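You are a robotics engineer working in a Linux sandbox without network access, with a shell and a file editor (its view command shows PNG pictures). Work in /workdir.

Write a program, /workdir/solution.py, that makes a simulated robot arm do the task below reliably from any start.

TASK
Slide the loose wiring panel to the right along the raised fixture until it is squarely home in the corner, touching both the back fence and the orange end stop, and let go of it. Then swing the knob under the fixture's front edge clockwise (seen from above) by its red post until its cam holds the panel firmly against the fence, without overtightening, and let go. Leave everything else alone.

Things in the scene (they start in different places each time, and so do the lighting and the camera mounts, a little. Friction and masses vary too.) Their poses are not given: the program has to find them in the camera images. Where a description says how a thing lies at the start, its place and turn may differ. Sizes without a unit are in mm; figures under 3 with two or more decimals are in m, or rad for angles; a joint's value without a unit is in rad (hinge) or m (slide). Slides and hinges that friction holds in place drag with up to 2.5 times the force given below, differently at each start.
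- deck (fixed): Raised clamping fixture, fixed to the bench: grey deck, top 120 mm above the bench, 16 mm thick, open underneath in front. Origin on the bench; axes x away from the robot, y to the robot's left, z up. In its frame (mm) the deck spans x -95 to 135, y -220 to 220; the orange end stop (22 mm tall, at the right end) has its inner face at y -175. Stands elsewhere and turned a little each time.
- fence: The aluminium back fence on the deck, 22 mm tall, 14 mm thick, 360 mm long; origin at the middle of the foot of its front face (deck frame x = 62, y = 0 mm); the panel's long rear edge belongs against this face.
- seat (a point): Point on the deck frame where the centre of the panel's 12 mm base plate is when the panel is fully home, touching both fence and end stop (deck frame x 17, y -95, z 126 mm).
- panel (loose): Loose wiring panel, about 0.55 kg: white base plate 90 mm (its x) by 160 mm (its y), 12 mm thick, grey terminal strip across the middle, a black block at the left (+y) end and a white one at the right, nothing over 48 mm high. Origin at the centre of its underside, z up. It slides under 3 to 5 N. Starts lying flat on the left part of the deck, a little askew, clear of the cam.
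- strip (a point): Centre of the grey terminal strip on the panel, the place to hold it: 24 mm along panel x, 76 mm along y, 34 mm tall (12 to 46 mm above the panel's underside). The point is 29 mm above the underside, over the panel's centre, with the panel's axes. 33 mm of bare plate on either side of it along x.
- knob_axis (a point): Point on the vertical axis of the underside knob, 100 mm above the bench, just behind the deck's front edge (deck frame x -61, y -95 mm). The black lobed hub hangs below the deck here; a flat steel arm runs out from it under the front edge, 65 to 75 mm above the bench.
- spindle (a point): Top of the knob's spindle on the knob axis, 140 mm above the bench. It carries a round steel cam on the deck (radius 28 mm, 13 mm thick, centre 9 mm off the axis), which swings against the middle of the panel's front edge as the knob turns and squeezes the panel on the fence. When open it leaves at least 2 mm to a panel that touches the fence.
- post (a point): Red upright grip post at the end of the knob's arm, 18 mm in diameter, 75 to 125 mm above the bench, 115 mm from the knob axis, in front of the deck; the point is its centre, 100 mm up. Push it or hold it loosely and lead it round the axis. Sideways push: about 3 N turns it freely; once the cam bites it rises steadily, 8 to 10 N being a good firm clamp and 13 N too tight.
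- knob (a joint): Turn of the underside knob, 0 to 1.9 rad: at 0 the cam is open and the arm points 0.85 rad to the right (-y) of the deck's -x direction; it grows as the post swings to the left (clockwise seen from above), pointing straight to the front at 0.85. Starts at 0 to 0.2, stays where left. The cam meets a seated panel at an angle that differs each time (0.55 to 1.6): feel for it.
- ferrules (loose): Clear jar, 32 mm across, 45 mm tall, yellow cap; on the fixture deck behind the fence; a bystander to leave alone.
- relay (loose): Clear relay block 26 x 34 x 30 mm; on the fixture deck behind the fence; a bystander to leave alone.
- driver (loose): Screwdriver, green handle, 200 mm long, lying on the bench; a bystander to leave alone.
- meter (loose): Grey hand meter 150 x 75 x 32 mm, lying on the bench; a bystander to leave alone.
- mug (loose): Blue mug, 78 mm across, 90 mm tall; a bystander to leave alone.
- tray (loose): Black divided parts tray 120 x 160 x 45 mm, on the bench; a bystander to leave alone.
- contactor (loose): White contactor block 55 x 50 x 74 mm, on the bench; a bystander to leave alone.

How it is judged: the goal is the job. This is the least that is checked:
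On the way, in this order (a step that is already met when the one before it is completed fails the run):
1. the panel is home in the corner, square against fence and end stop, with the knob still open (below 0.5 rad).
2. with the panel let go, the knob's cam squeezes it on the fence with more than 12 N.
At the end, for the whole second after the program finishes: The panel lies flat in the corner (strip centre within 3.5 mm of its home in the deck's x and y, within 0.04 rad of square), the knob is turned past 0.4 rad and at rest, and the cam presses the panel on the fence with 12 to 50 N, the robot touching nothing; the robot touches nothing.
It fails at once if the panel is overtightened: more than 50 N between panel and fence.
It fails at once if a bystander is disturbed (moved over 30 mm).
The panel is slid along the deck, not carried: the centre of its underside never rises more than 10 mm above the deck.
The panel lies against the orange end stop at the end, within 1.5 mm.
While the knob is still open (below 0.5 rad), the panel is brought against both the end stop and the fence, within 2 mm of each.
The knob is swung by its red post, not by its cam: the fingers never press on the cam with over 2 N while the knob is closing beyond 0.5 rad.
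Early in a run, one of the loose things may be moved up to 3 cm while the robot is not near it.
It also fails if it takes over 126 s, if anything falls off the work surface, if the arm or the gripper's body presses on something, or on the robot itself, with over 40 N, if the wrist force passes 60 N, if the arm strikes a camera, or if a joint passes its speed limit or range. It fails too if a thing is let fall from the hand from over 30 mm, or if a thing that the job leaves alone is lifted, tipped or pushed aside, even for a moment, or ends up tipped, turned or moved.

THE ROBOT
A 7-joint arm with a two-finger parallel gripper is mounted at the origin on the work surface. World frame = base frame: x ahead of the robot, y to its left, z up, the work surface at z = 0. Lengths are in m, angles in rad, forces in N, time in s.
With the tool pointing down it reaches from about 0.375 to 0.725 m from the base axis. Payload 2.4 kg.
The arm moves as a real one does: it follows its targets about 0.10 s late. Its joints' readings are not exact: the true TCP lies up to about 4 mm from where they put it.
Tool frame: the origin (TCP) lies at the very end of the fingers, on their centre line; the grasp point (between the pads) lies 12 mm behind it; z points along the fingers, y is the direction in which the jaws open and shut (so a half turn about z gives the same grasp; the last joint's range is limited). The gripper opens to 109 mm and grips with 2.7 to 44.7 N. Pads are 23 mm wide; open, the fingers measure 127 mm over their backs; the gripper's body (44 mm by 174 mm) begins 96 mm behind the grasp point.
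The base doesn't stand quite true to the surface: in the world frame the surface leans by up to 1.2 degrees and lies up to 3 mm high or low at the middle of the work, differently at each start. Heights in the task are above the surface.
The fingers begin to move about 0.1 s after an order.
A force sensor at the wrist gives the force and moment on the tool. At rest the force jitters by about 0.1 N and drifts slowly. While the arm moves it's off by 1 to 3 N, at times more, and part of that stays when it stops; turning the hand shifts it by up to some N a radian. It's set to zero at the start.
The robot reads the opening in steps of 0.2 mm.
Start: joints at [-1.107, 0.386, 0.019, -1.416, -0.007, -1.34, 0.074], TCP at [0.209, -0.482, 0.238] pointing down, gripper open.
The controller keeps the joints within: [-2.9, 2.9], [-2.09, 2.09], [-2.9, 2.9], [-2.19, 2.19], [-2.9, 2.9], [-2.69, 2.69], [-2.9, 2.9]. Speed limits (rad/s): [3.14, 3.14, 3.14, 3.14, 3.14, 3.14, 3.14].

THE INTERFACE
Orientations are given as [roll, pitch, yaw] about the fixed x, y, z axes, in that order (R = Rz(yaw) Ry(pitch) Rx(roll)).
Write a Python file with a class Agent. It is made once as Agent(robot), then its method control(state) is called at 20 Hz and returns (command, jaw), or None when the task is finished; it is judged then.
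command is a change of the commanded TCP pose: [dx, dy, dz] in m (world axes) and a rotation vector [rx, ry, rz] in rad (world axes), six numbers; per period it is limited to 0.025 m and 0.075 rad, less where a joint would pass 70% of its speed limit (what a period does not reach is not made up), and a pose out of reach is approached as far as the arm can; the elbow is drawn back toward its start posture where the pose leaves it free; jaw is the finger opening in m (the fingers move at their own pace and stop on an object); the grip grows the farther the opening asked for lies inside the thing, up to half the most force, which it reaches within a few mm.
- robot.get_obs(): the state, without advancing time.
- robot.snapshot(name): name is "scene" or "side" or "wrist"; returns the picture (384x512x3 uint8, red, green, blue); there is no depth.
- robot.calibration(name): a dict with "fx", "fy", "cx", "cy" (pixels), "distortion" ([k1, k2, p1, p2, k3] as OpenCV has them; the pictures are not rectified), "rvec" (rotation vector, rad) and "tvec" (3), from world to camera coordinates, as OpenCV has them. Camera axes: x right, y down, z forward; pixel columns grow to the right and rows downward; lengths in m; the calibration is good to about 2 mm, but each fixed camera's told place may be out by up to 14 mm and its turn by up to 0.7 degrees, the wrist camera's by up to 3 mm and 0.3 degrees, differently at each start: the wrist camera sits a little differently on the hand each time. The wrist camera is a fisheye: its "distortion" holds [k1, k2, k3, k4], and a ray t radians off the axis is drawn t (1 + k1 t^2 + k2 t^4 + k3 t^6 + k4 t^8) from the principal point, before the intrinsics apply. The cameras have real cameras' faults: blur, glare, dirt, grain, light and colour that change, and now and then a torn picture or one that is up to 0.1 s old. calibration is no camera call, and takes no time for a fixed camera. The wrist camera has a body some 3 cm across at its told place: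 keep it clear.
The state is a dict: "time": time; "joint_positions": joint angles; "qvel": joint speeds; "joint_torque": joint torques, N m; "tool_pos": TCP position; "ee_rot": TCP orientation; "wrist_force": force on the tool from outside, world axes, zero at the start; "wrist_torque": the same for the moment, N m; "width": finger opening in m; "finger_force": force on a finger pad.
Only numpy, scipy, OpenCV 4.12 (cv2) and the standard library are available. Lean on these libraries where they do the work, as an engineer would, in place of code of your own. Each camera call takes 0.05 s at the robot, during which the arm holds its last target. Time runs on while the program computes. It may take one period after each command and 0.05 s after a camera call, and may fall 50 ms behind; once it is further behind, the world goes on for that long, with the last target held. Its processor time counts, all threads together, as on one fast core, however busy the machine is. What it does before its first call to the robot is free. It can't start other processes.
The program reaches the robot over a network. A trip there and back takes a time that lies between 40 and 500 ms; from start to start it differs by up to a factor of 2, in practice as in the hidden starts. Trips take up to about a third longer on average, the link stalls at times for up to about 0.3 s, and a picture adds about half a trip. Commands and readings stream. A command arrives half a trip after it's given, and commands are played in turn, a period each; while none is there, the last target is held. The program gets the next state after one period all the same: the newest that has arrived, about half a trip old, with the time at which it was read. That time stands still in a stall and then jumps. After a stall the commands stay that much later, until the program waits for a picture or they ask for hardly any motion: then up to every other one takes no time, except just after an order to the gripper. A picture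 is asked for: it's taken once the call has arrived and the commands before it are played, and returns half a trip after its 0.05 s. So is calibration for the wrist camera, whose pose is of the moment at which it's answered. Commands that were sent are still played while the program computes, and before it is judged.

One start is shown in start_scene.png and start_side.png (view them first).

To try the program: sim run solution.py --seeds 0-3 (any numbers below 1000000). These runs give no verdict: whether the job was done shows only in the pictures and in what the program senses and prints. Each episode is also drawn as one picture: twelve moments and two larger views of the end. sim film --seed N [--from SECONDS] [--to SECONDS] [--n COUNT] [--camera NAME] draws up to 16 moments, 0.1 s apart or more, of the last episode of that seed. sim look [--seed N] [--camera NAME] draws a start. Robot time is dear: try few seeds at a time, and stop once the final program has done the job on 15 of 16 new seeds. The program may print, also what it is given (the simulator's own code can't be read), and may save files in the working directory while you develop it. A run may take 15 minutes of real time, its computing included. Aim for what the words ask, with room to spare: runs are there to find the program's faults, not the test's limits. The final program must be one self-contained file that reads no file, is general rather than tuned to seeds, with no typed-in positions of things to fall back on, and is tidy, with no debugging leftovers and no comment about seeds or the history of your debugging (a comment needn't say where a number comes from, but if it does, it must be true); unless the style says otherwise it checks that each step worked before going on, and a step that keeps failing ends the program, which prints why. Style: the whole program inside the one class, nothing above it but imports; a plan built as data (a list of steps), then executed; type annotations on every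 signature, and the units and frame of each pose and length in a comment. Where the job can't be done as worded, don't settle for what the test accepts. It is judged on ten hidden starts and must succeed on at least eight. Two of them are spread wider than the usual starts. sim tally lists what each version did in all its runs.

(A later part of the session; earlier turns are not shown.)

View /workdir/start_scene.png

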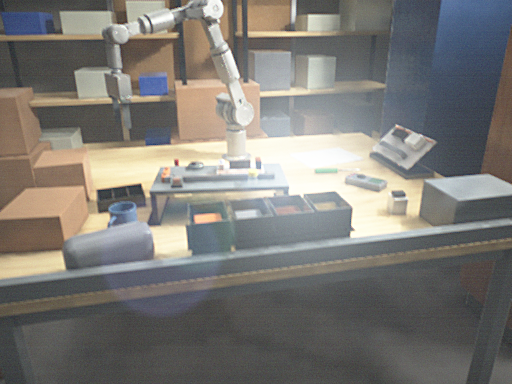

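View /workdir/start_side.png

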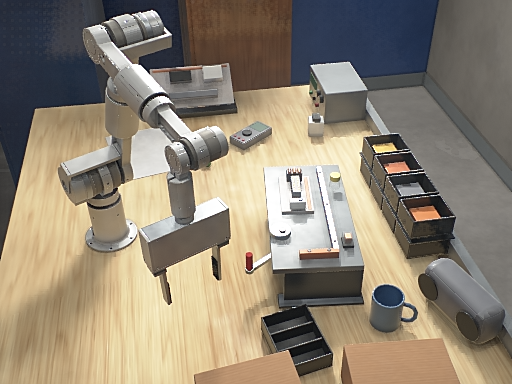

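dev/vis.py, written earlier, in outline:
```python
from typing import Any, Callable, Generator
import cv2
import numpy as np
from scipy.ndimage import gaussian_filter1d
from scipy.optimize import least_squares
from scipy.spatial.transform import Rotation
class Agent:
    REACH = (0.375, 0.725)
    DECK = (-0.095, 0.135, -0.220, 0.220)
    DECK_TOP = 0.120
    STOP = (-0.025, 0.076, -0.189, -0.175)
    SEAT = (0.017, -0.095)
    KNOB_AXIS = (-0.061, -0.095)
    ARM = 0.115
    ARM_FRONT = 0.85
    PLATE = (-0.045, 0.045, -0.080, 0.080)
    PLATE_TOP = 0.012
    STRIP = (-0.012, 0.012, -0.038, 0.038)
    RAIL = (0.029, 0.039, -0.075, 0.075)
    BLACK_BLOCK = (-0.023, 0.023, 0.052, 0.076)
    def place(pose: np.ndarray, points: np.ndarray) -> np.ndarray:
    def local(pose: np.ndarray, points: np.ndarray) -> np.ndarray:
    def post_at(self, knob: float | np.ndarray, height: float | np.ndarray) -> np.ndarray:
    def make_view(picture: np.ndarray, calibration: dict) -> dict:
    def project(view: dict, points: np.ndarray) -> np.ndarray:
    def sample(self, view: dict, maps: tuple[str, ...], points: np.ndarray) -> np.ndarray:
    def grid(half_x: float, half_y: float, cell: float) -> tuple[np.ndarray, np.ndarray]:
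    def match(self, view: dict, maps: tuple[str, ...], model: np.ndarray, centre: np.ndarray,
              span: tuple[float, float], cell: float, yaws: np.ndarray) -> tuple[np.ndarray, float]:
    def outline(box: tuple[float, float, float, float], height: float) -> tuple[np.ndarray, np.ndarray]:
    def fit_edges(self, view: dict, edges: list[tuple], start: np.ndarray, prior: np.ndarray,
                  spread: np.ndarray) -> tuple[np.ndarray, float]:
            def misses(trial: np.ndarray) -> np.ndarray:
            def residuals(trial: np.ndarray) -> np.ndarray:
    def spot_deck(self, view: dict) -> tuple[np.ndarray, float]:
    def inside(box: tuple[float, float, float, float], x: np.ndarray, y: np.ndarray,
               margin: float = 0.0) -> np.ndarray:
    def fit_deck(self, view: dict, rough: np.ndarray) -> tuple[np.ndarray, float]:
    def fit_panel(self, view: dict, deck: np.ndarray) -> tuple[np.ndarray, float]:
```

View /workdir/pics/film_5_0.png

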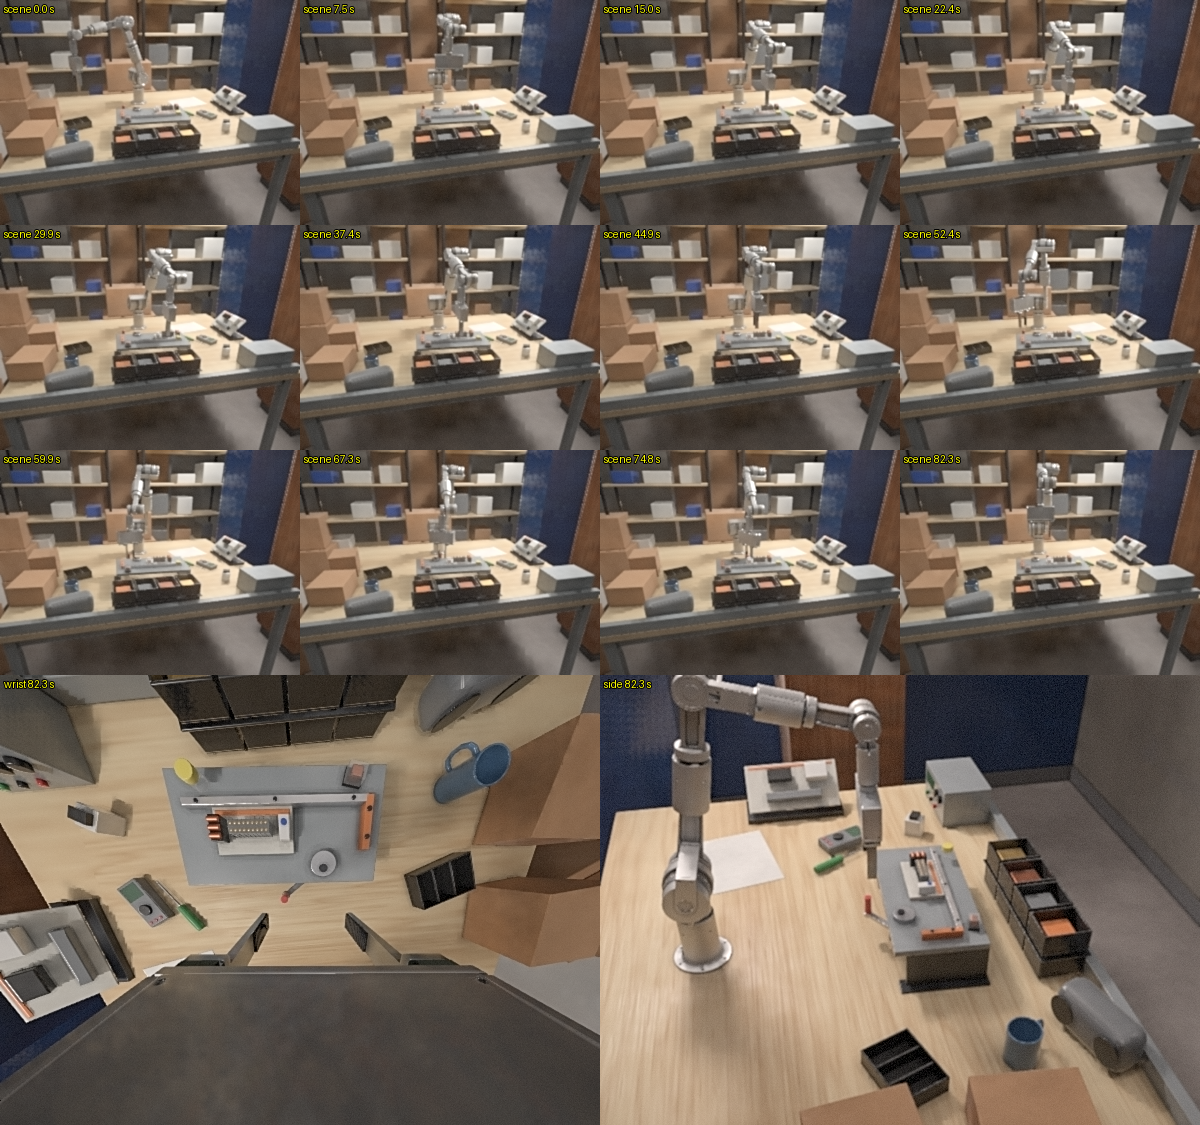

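```bash
cd /workdir; cat > dev/t5.py <<'E'
import pickle,sys,numpy as np
from vis import *
np.set_printoptions(precision=2,suppress=True,linewidth=220,floatmode='fixed')
log,pics,dk=pickle.load(open(sys.argv[1],'rb'))[:3]
a=Agent(); Rd=Rotation.from_euler('xyz',dk[3:]).as_matrix()
n=int(sys.argv[3])
def pol(p):
    q=a.local(dk,p); d=q[:2]-a.KNOB_AXIS; return .85-np.arctan2(-d[1],-d[0]),np.hypot(*d)*1e3,q[2]*1e3
for i,(tag,st,p,jaw) in enumerate(log):
    if tag in sys.argv[2].split(',') and i%n==0:
        Rt=Rotation.from_euler('xyz',st['ee_rot']).as_matrix()
        print(tag,'%.2f'%st['time'],'cmd %.3f'%pol(p)[0],'at %.3f %.1f %.1f'%pol(st['tool_pos']),'F',st['wrist_force']@Rt,'M',st['wrist_torque']@Rt,'%.1f %.1f ff %.2f yaw %.3f'%(jaw*1e3,st['width']*1e3,st['finger_force'],.85-st['ee_rot'][2]+dk[5]))
E
python3 dev/t5.py dev/e_0.pkl down,swing,unload 5
python3 -c "
import pickle,cv2,numpy as np
l,p,d=pickle.load(open('dev/e_0.pkl','rb'))
w=[x[1][:,:,::-1] for x in p[1:]]
cv2.imwrite('dev/a.png',cv2.resize(np.vstack([np.hstack(w[:2]),np.hstack(w[2:])]),None,fx=1.5,fy=1.5))"
```

View /workdir/dev/a.png

```text
down 51.73 cmd 0.115 at 0.116 116.1 159.5 F [-5.84  0.14 -0.08] M [ 0.00 -0.21 -0.05] 40.0 40.0 ff 0.00 yaw 0.117
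down 52.87 cmd 0.115 at 0.116 116.1 159.6 F [-5.89  0.12  0.04] M [ 0.00 -0.22 -0.05] 40.0 40.0 ff 0.00 yaw 0.117
down 53.12 cmd 0.115 at 0.106 115.4 158.4 F [-5.94  0.08 -0.61] M [-0.00 -0.21 -0.05] 40.0 40.0 ff 0.00 yaw 0.117
down 53.38 cmd 0.115 at 0.116 116.0 143.0 F [-6.20 -0.91  0.01] M [ 0.05 -0.25 -0.05] 40.0 40.0 ff 0.00 yaw 0.117
down 53.62 cmd 0.115 at 0.117 116.1 120.2 F [-5.77  0.27  0.48] M [-0.00 -0.21 -0.05] 40.0 40.0 ff 0.00 yaw 0.117
down 53.86 cmd 0.115 at 0.117 116.1 102.1 F [-6.15  0.26  0.12] M [ 0.00 -0.21 -0.05] 40.0 40.0 ff 0.00 yaw 0.117
down 54.12 cmd 0.115 at 0.116 116.1 94.8 F [-6.05  0.68 -0.28] M [-0.00 -0.21 -0.05] 40.0 40.0 ff 0.00 yaw 0.117
swing 54.37 cmd 0.120 at 0.119 116.3 94.5 F [-5.78  0.06 -0.26] M [ 0.00 -0.21 -0.06] 40.0 40.0 ff 0.00 yaw 0.117
swing 54.62 cmd 0.145 at 0.122 116.5 94.2 F [-5.78  0.25 -0.30] M [ 0.00 -0.21 -0.05] 40.0 40.0 ff 0.00 yaw 0.117
swing 54.88 cmd 0.170 at 0.117 115.1 93.7 F [-6.25  0.22  0.17] M [ 0.00 -0.22 -0.06] 40.0 40.0 ff 0.00 yaw 0.059
swing 55.12 cmd 0.195 at 0.146 115.9 94.0 F [-6.38  0.45 -0.05] M [ 0.01 -0.21 -0.05] 40.0 40.0 ff 0.00 yaw 0.068
swing 55.38 cmd 0.220 at 0.174 116.2 94.5 F [-6.02  0.27 -0.31] M [ 0.00 -0.21 -0.05] 40.0 40.0 ff 0.00 yaw 0.095
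swing 55.62 cmd 0.245 at 0.199 116.1 94.6 F [-6.25  0.39 -0.08] M [-0.00 -0.21 -0.05] 40.0 40.0 ff 0.00 yaw 0.120
swing 55.84 cmd 0.270 at 0.220 116.1 94.6 F [-5.70  0.07 -0.33] M [-0.01 -0.21 -0.05] 40.0 40.0 ff 0.00 yaw 0.142
swing 56.12 cmd 0.295 at 0.225 115.6 94.9 F [-3.76  4.50  2.46] M [-0.79  0.21 -0.09] 40.0 40.0 ff 2.05 yaw 0.171
swing 56.37 cmd 0.320 at 0.258 115.9 95.0 F [-3.68  5.11  0.38] M [-0.81  0.19 -0.09] 40.0 40.0 ff 2.03 yaw 0.195
swing 56.61 cmd 0.345 at 0.289 116.0 95.0 F [-3.31  4.68 -0.43] M [-0.83  0.25 -0.09] 40.0 40.0 ff 2.02 yaw 0.219
swing 56.85 cmd 0.370 at 0.315 116.2 94.9 F [-3.26  4.88 -1.20] M [-0.84  0.31 -0.09] 40.0 40.0 ff 2.00 yaw 0.241
swing 57.12 cmd 0.395 at 0.343 116.3 94.8 F [-3.48  4.48 -2.20] M [-0.88  0.26 -0.08] 40.0 40.0 ff 2.02 yaw 0.269
swing 57.38 cmd 0.420 at 0.369 116.4 94.7 F [-3.83  4.96 -2.51] M [-0.90  0.20 -0.08] 40.0 40.0 ff 2.03 yaw 0.295
swing 57.62 cmd 0.445 at 0.395 116.5 94.7 F [-4.24  4.90 -2.63] M [-0.90  0.12 -0.06] 40.0 40.0 ff 2.05 yaw 0.320
swing 57.88 cmd 0.470 at 0.420 116.4 94.6 F [-4.08  5.27 -2.94] M [-0.92  0.06 -0.06] 40.0 40.0 ff 2.06 yaw 0.345
swing 58.11 cmd 0.495 at 0.443 116.4 94.6 F [-4.20  5.12 -3.58] M [-0.94 -0.00 -0.05] 40.0 40.0 ff 2.08 yaw 0.369
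swing 58.38 cmd 0.520 at 0.470 116.4 94.6 F [-4.40  4.91 -3.94] M [-0.94 -0.06 -0.05] 40.0 40.0 ff 2.09 yaw 0.395
swing 58.62 cmd 0.545 at 0.494 116.4 94.6 F [-4.66  4.95 -3.49] M [-0.94 -0.05 -0.05] 40.0 40.0 ff 2.09 yaw 0.420
swing 58.86 cmd 0.570 at 0.517 116.3 94.6 F [-4.23  4.98 -3.02] M [-0.93 -0.04 -0.05] 40.0 40.0 ff 2.09 yaw 0.444
swing 59.12 cmd 0.595 at 0.544 116.3 94.6 F [-4.05  5.47 -3.12] M [-0.93 -0.01 -0.05] 40.0 40.0 ff 2.08 yaw 0.471
swing 59.38 cmd 0.620 at 0.568 116.3 94.6 F [-3.80  5.27 -2.93] M [-0.92  0.01 -0.05] 40.0 40.0 ff 2.08 yaw 0.496
swing 59.62 cmd 0.645 at 0.592 116.3 94.6 F [-3.78  5.45 -2.43] M [-0.93  0.03 -0.05] 40.0 40.0 ff 2.07 yaw 0.520
swing 59.87 cmd 0.670 at 0.617 116.3 94.6 F [-3.36  5.21 -2.21] M [-0.92  0.06 -0.05] 40.0 40.0 ff 2.07 yaw 0.545
swing 60.11 cmd 0.695 at 0.641 116.2 94.6 F [-3.30  5.68 -1.84] M [-0.91  0.07 -0.05] 40.0 40.0 ff 2.06 yaw 0.569
swing 60.34 cmd 0.720 at 0.665 116.2 94.6 F [-3.00  5.51 -2.47] M [-0.93  0.02 -0.05] 40.0 40.0 ff 2.09 yaw 0.592
swing 60.62 cmd 0.745 at 0.693 116.2 94.6 F [-3.60  5.49 -2.29] M [-0.94 -0.02 -0.04] 40.0 40.0 ff 2.09 yaw 0.620
swing 60.87 cmd 0.770 at 0.717 116.2 94.6 F [-3.26  5.53 -2.58] M [-0.95 -0.05 -0.03] 40.0 40.0 ff 2.10 yaw 0.644
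swing 61.10 cmd 0.795 at 0.740 116.2 94.6 F [-3.68  5.52 -2.84] M [-0.95 -0.08 -0.04] 40.0 40.0 ff 2.10 yaw 0.668
swing 61.38 cmd 0.820 at 0.768 116.2 94.6 F [-4.22  5.57 -3.30] M [-0.95 -0.11 -0.03] 40.0 40.0 ff 2.11 yaw 0.695
swing 61.62 cmd 0.845 at 0.793 116.1 94.6 F [-3.75  5.82 -2.81] M [-0.96 -0.12 -0.03] 40.0 40.0 ff 2.12 yaw 0.721
swing 61.85 cmd 0.870 at 0.815 116.1 94.6 F [-3.51  5.67 -2.98] M [-0.97 -0.13 -0.03] 40.0 40.0 ff 2.13 yaw 0.745
swing 62.12 cmd 0.895 at 0.840 116.1 94.6 F [-3.82  5.94 -3.22] M [-0.97 -0.15 -0.02] 40.0 40.0 ff 2.14 yaw 0.768
swing 62.38 cmd 0.920 at 0.866 116.1 94.6 F [-3.88  5.78 -3.39] M [-0.98 -0.18 -0.02] 40.0 40.0 ff 2.14 yaw 0.794
swing 62.62 cmd 0.945 at 0.890 116.1 94.6 F [-3.95  5.59 -3.26] M [-0.98 -0.20 -0.01] 40.0 40.0 ff 2.14 yaw 0.819
swing 62.88 cmd 0.970 at 0.915 116.1 94.6 F [-4.06  5.80 -2.66] M [-0.97 -0.21 -0.02] 40.0 40.0 ff 2.15 yaw 0.843
swing 63.10 cmd 0.995 at 0.938 116.1 94.6 F [-4.12  5.50 -2.48] M [-0.96 -0.21 -0.01] 40.0 40.0 ff 2.15 yaw 0.866
swing 63.38 cmd 1.020 at 0.966 116.1 94.6 F [-3.57  5.71 -0.79] M [-0.92 -0.16 -0.01] 40.0 40.0 ff 2.14 yaw 0.893
swing 63.62 cmd 1.045 at 0.991 116.1 94.7 F [-2.75  5.70  1.16] M [-0.88 -0.03 -0.03] 40.0 40.0 ff 2.11 yaw 0.917
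swing 63.87 cmd 1.070 at 1.015 116.1 94.7 F [-1.62  5.75  1.73] M [-0.85  0.21 -0.05] 40.0 40.0 ff 2.03 yaw 0.940
swing 64.12 cmd 1.095 at 1.038 116.0 94.6 F [-2.37  5.44 -0.45] M [-0.89  0.06 -0.03] 40.0 40.0 ff 2.07 yaw 0.967
swing 64.38 cmd 1.120 at 1.063 116.0 94.6 F [-2.91  5.45 -1.42] M [-0.92 -0.01 -0.03] 40.0 40.0 ff 2.10 yaw 0.993
swing 64.62 cmd 1.145 at 1.087 116.0 94.6 F [-3.03  5.67 -1.71] M [-0.94 -0.06 -0.02] 40.0 40.0 ff 2.11 yaw 1.018
swing 64.84 cmd 1.170 at 1.110 116.0 94.6 F [-2.59  5.67 -1.65] M [-0.94 -0.04 -0.02] 40.0 40.0 ff 2.12 yaw 1.040
swing 65.12 cmd 1.195 at 1.138 116.0 94.6 F [-2.48  5.75 -1.55] M [-0.94 -0.01 -0.03] 40.0 40.0 ff 2.10 yaw 1.067
swing 65.37 cmd 1.220 at 1.162 116.0 94.6 F [-1.97  5.78 -1.72] M [-0.93  0.03 -0.02] 40.0 40.0 ff 2.09 yaw 1.092
swing 65.57 cmd 1.245 at 1.182 116.0 94.6 F [-1.96  5.86 -2.26] M [-0.93  0.05 -0.03] 40.0 40.0 ff 2.08 yaw 1.112
swing 65.88 cmd 1.270 at 1.212 116.0 94.6 F [-1.97  5.71 -2.75] M [-0.95 -0.05 -0.02] 40.0 40.0 ff 2.11 yaw 1.143
swing 66.12 cmd 1.295 at 1.229 115.9 94.6 F [-2.59  5.95 -2.70] M [-0.98 -0.13 -0.01] 40.0 40.0 ff 2.14 yaw 1.164
swing 66.35 cmd 1.320 at 1.252 115.9 94.5 F [-3.07  5.40 -2.97] M [-1.00 -0.24  0.01] 40.0 40.0 ff 2.18 yaw 1.185
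swing 66.60 cmd 1.345 at 1.277 115.9 94.5 F [-3.18  5.82 -3.24] M [-1.00 -0.29  0.01] 40.0 40.0 ff 2.19 yaw 1.209
swing 66.88 cmd 1.370 at 1.305 115.9 94.5 F [-3.95  5.72 -3.35] M [-1.01 -0.36  0.02] 40.0 40.0 ff 2.21 yaw 1.236
swing 67.12 cmd 1.395 at 1.329 115.9 94.5 F [-3.83  5.75 -2.78] M [-1.01 -0.41  0.01] 40.0 40.0 ff 2.22 yaw 1.260
swing 67.37 cmd 1.420 at 1.354 115.9 94.5 F [-4.05  5.85 -3.07] M [-1.02 -0.45  0.03] 40.0 40.0 ff 2.24 yaw 1.285
swing 67.62 cmd 1.445 at 1.379 115.9 94.5 F [-3.75  6.02 -2.97] M [-1.01 -0.43  0.03] 40.0 40.0 ff 2.23 yaw 1.310
swing 67.88 cmd 1.470 at 1.404 115.8 94.5 F [-3.80  5.64 -3.19] M [-1.02 -0.43  0.03] 40.0 40.0 ff 2.22 yaw 1.336
swing 68.12 cmd 1.495 at 1.427 115.8 94.5 F [-3.67  6.10 -2.88] M [-1.01 -0.44  0.03] 40.0 40.0 ff 2.23 yaw 1.362
swing 68.38 cmd 1.520 at 1.450 115.7 94.5 F [-3.36  6.09 -2.79] M [-1.01 -0.43  0.03] 40.0 40.0 ff 2.24 yaw 1.387
swing 68.59 cmd 1.545 at 1.470 115.7 94.5 F [-3.23  6.25 -2.80] M [-1.02 -0.44  0.03] 40.0 40.0 ff 2.25 yaw 1.409
swing 68.88 cmd 1.570 at 1.498 115.7 94.5 F [-3.82  5.55 -3.05] M [-1.02 -0.43  0.03] 40.0 40.0 ff 2.25 yaw 1.438
swing 69.12 cmd 1.595 at 1.524 115.7 94.5 F [-3.39  5.98 -2.98] M [-1.02 -0.41  0.03] 40.0 40.0 ff 2.24 yaw 1.463
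swing 69.37 cmd 1.620 at 1.549 115.7 94.5 F [-3.35  5.91 -2.88] M [-1.03 -0.39  0.03] 40.0 40.0 ff 2.25 yaw 1.487
swing 69.62 cmd 1.645 at 1.578 115.8 94.5 F [-2.92  5.67 -3.12] M [-1.02 -0.40  0.03] 40.0 40.0 ff 2.25 yaw 1.513
swing 69.88 cmd 1.670 at 1.605 115.9 94.5 F [-2.77  5.50 -3.63] M [-1.02 -0.39  0.03] 40.0 40.0 ff 2.24 yaw 1.537
swing 70.10 cmd 1.695 at 1.633 116.0 94.5 F [-2.47  5.40 -3.30] M [-1.02 -0.34  0.03] 40.0 40.0 ff 2.23 yaw 1.557
swing 70.38 cmd 1.720 at 1.659 115.9 94.4 F [-3.02  5.60 -3.58] M [-1.00 -0.39  0.03] 40.0 40.0 ff 2.21 yaw 1.585
swing 70.60 cmd 1.745 at 1.679 115.9 94.4 F [-2.52  5.29 -3.67] M [-1.02 -0.40  0.04] 40.0 40.0 ff 2.24 yaw 1.608
swing 70.88 cmd 1.770 at 1.707 115.9 94.4 F [-2.22  5.26 -3.41] M [-1.02 -0.38  0.04] 40.0 40.0 ff 2.23 yaw 1.635
swing 71.11 cmd 1.795 at 1.729 115.9 94.4 F [-2.94  5.30 -3.56] M [-1.01 -0.41  0.03] 40.0 40.0 ff 2.24 yaw 1.659
swing 71.37 cmd 1.820 at 1.755 115.9 94.4 F [-3.23  5.21 -3.43] M [-1.02 -0.39  0.04] 40.0 40.0 ff 2.24 yaw 1.684
swing 71.61 cmd 1.845 at 1.780 115.9 94.4 F [-2.27  5.33 -3.46] M [-1.02 -0.37  0.04] 40.0 40.0 ff 2.24 yaw 1.709
swing 71.84 cmd 1.870 at 1.803 115.9 94.4 F [-2.18  5.25 -3.23] M [-1.01 -0.36  0.04] 40.0 40.0 ff 2.24 yaw 1.732
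swing 72.12 cmd 1.895 at 1.833 115.9 94.5 F [-1.75  5.14 -2.65] M [-0.99 -0.30  0.03] 40.0 40.0 ff 2.22 yaw 1.760
swing 72.38 cmd 1.905 at 1.850 115.9 94.4 F [-2.40  6.43 -3.79] M [-1.22 -0.44 -0.03] 40.0 40.0 ff 3.40 yaw 1.780
swing 72.61 cmd 1.905 at 1.853 116.2 94.3 F [-5.05 10.53 -7.21] M [-1.72 -0.80 -0.19] 40.0 40.0 ff 6.48 yaw 1.798
swing 72.87 cmd 1.905 at 1.854 116.7 94.2 F [ -6.72  12.89 -10.92] M [-2.15 -1.12 -0.21] 40.0 40.0 ff 8.01 yaw 1.816
swing 73.12 cmd 1.905 at 1.854 116.9 94.0 F [ -7.11  13.24 -12.06] M [-2.24 -1.19 -0.17] 40.0 40.0 ff 7.92 yaw 1.822
swing 73.37 cmd 1.905 at 1.854 116.9 93.8 F [ -7.64  14.33 -13.09] M [-2.50 -1.32 -0.11] 40.0 40.0 ff 8.32 yaw 1.823
swing 73.61 cmd 1.905 at 1.855 116.9 93.8 F [ -8.15  15.23 -12.10] M [-2.65 -1.42 -0.11] 40.0 40.0 ff 8.80 yaw 1.823
unload 73.88 cmd 1.890 at 1.855 116.9 93.8 F [ -8.16  15.05 -12.03] M [-2.61 -1.39 -0.12] 40.0 40.0 ff 8.71 yaw 1.823
unload 74.12 cmd 1.865 at 1.855 116.9 93.8 F [ -8.09  14.92 -11.82] M [-2.58 -1.38 -0.12] 40.0 40.0 ff 8.62 yaw 1.823
unload 74.35 cmd 1.840 at 1.854 116.9 93.8 F [-7.16 12.72 -9.99] M [-2.21 -1.22 -0.11] 40.0 40.0 ff 7.36 yaw 1.823
unload 74.62 cmd 1.815 at 1.855 117.0 93.7 F [-5.05  9.21 -7.31] M [-1.59 -0.84 -0.05] 40.0 40.0 ff 5.10 yaw 1.822
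unload 74.88 cmd 1.805 at 1.855 117.0 93.7 F [-3.03  5.32 -3.19] M [-0.89 -0.46 -0.03] 40.0 40.0 ff 2.73 yaw 1.821
unload 75.12 cmd 1.805 at 1.850 116.4 94.1 F [-1.32  0.04 -0.15] M [-0.03 -0.08 -0.01] 40.0 40.0 ff 0.10 yaw 1.819
unload 75.37 cmd 1.805 at 1.809 115.0 94.7 F [-0.57  0.43 -0.46] M [-0.03 -0.02 -0.00] 40.0 40.0 ff 0.00 yaw 1.825
unload 75.61 cmd 1.805 at 1.799 114.9 94.7 F [-0.44  0.42 -0.45] M [-0.02 -0.02 -0.01] 40.0 40.0 ff 0.00 yaw 1.827
unload 75.86 cmd 1.805 at 1.796 114.9 94.6 F [-0.34  0.30 -0.40] M [-0.02 -0.02  0.00] 40.0 40.0 ff 0.00 yaw 1.827
unload 76.09 cmd 1.805 at 1.796 115.0 94.6 F [-0.63  0.46 -0.32] M [-0.03 -0.02 -0.01] 40.0 40.0 ff 0.00 yaw 1.827
```

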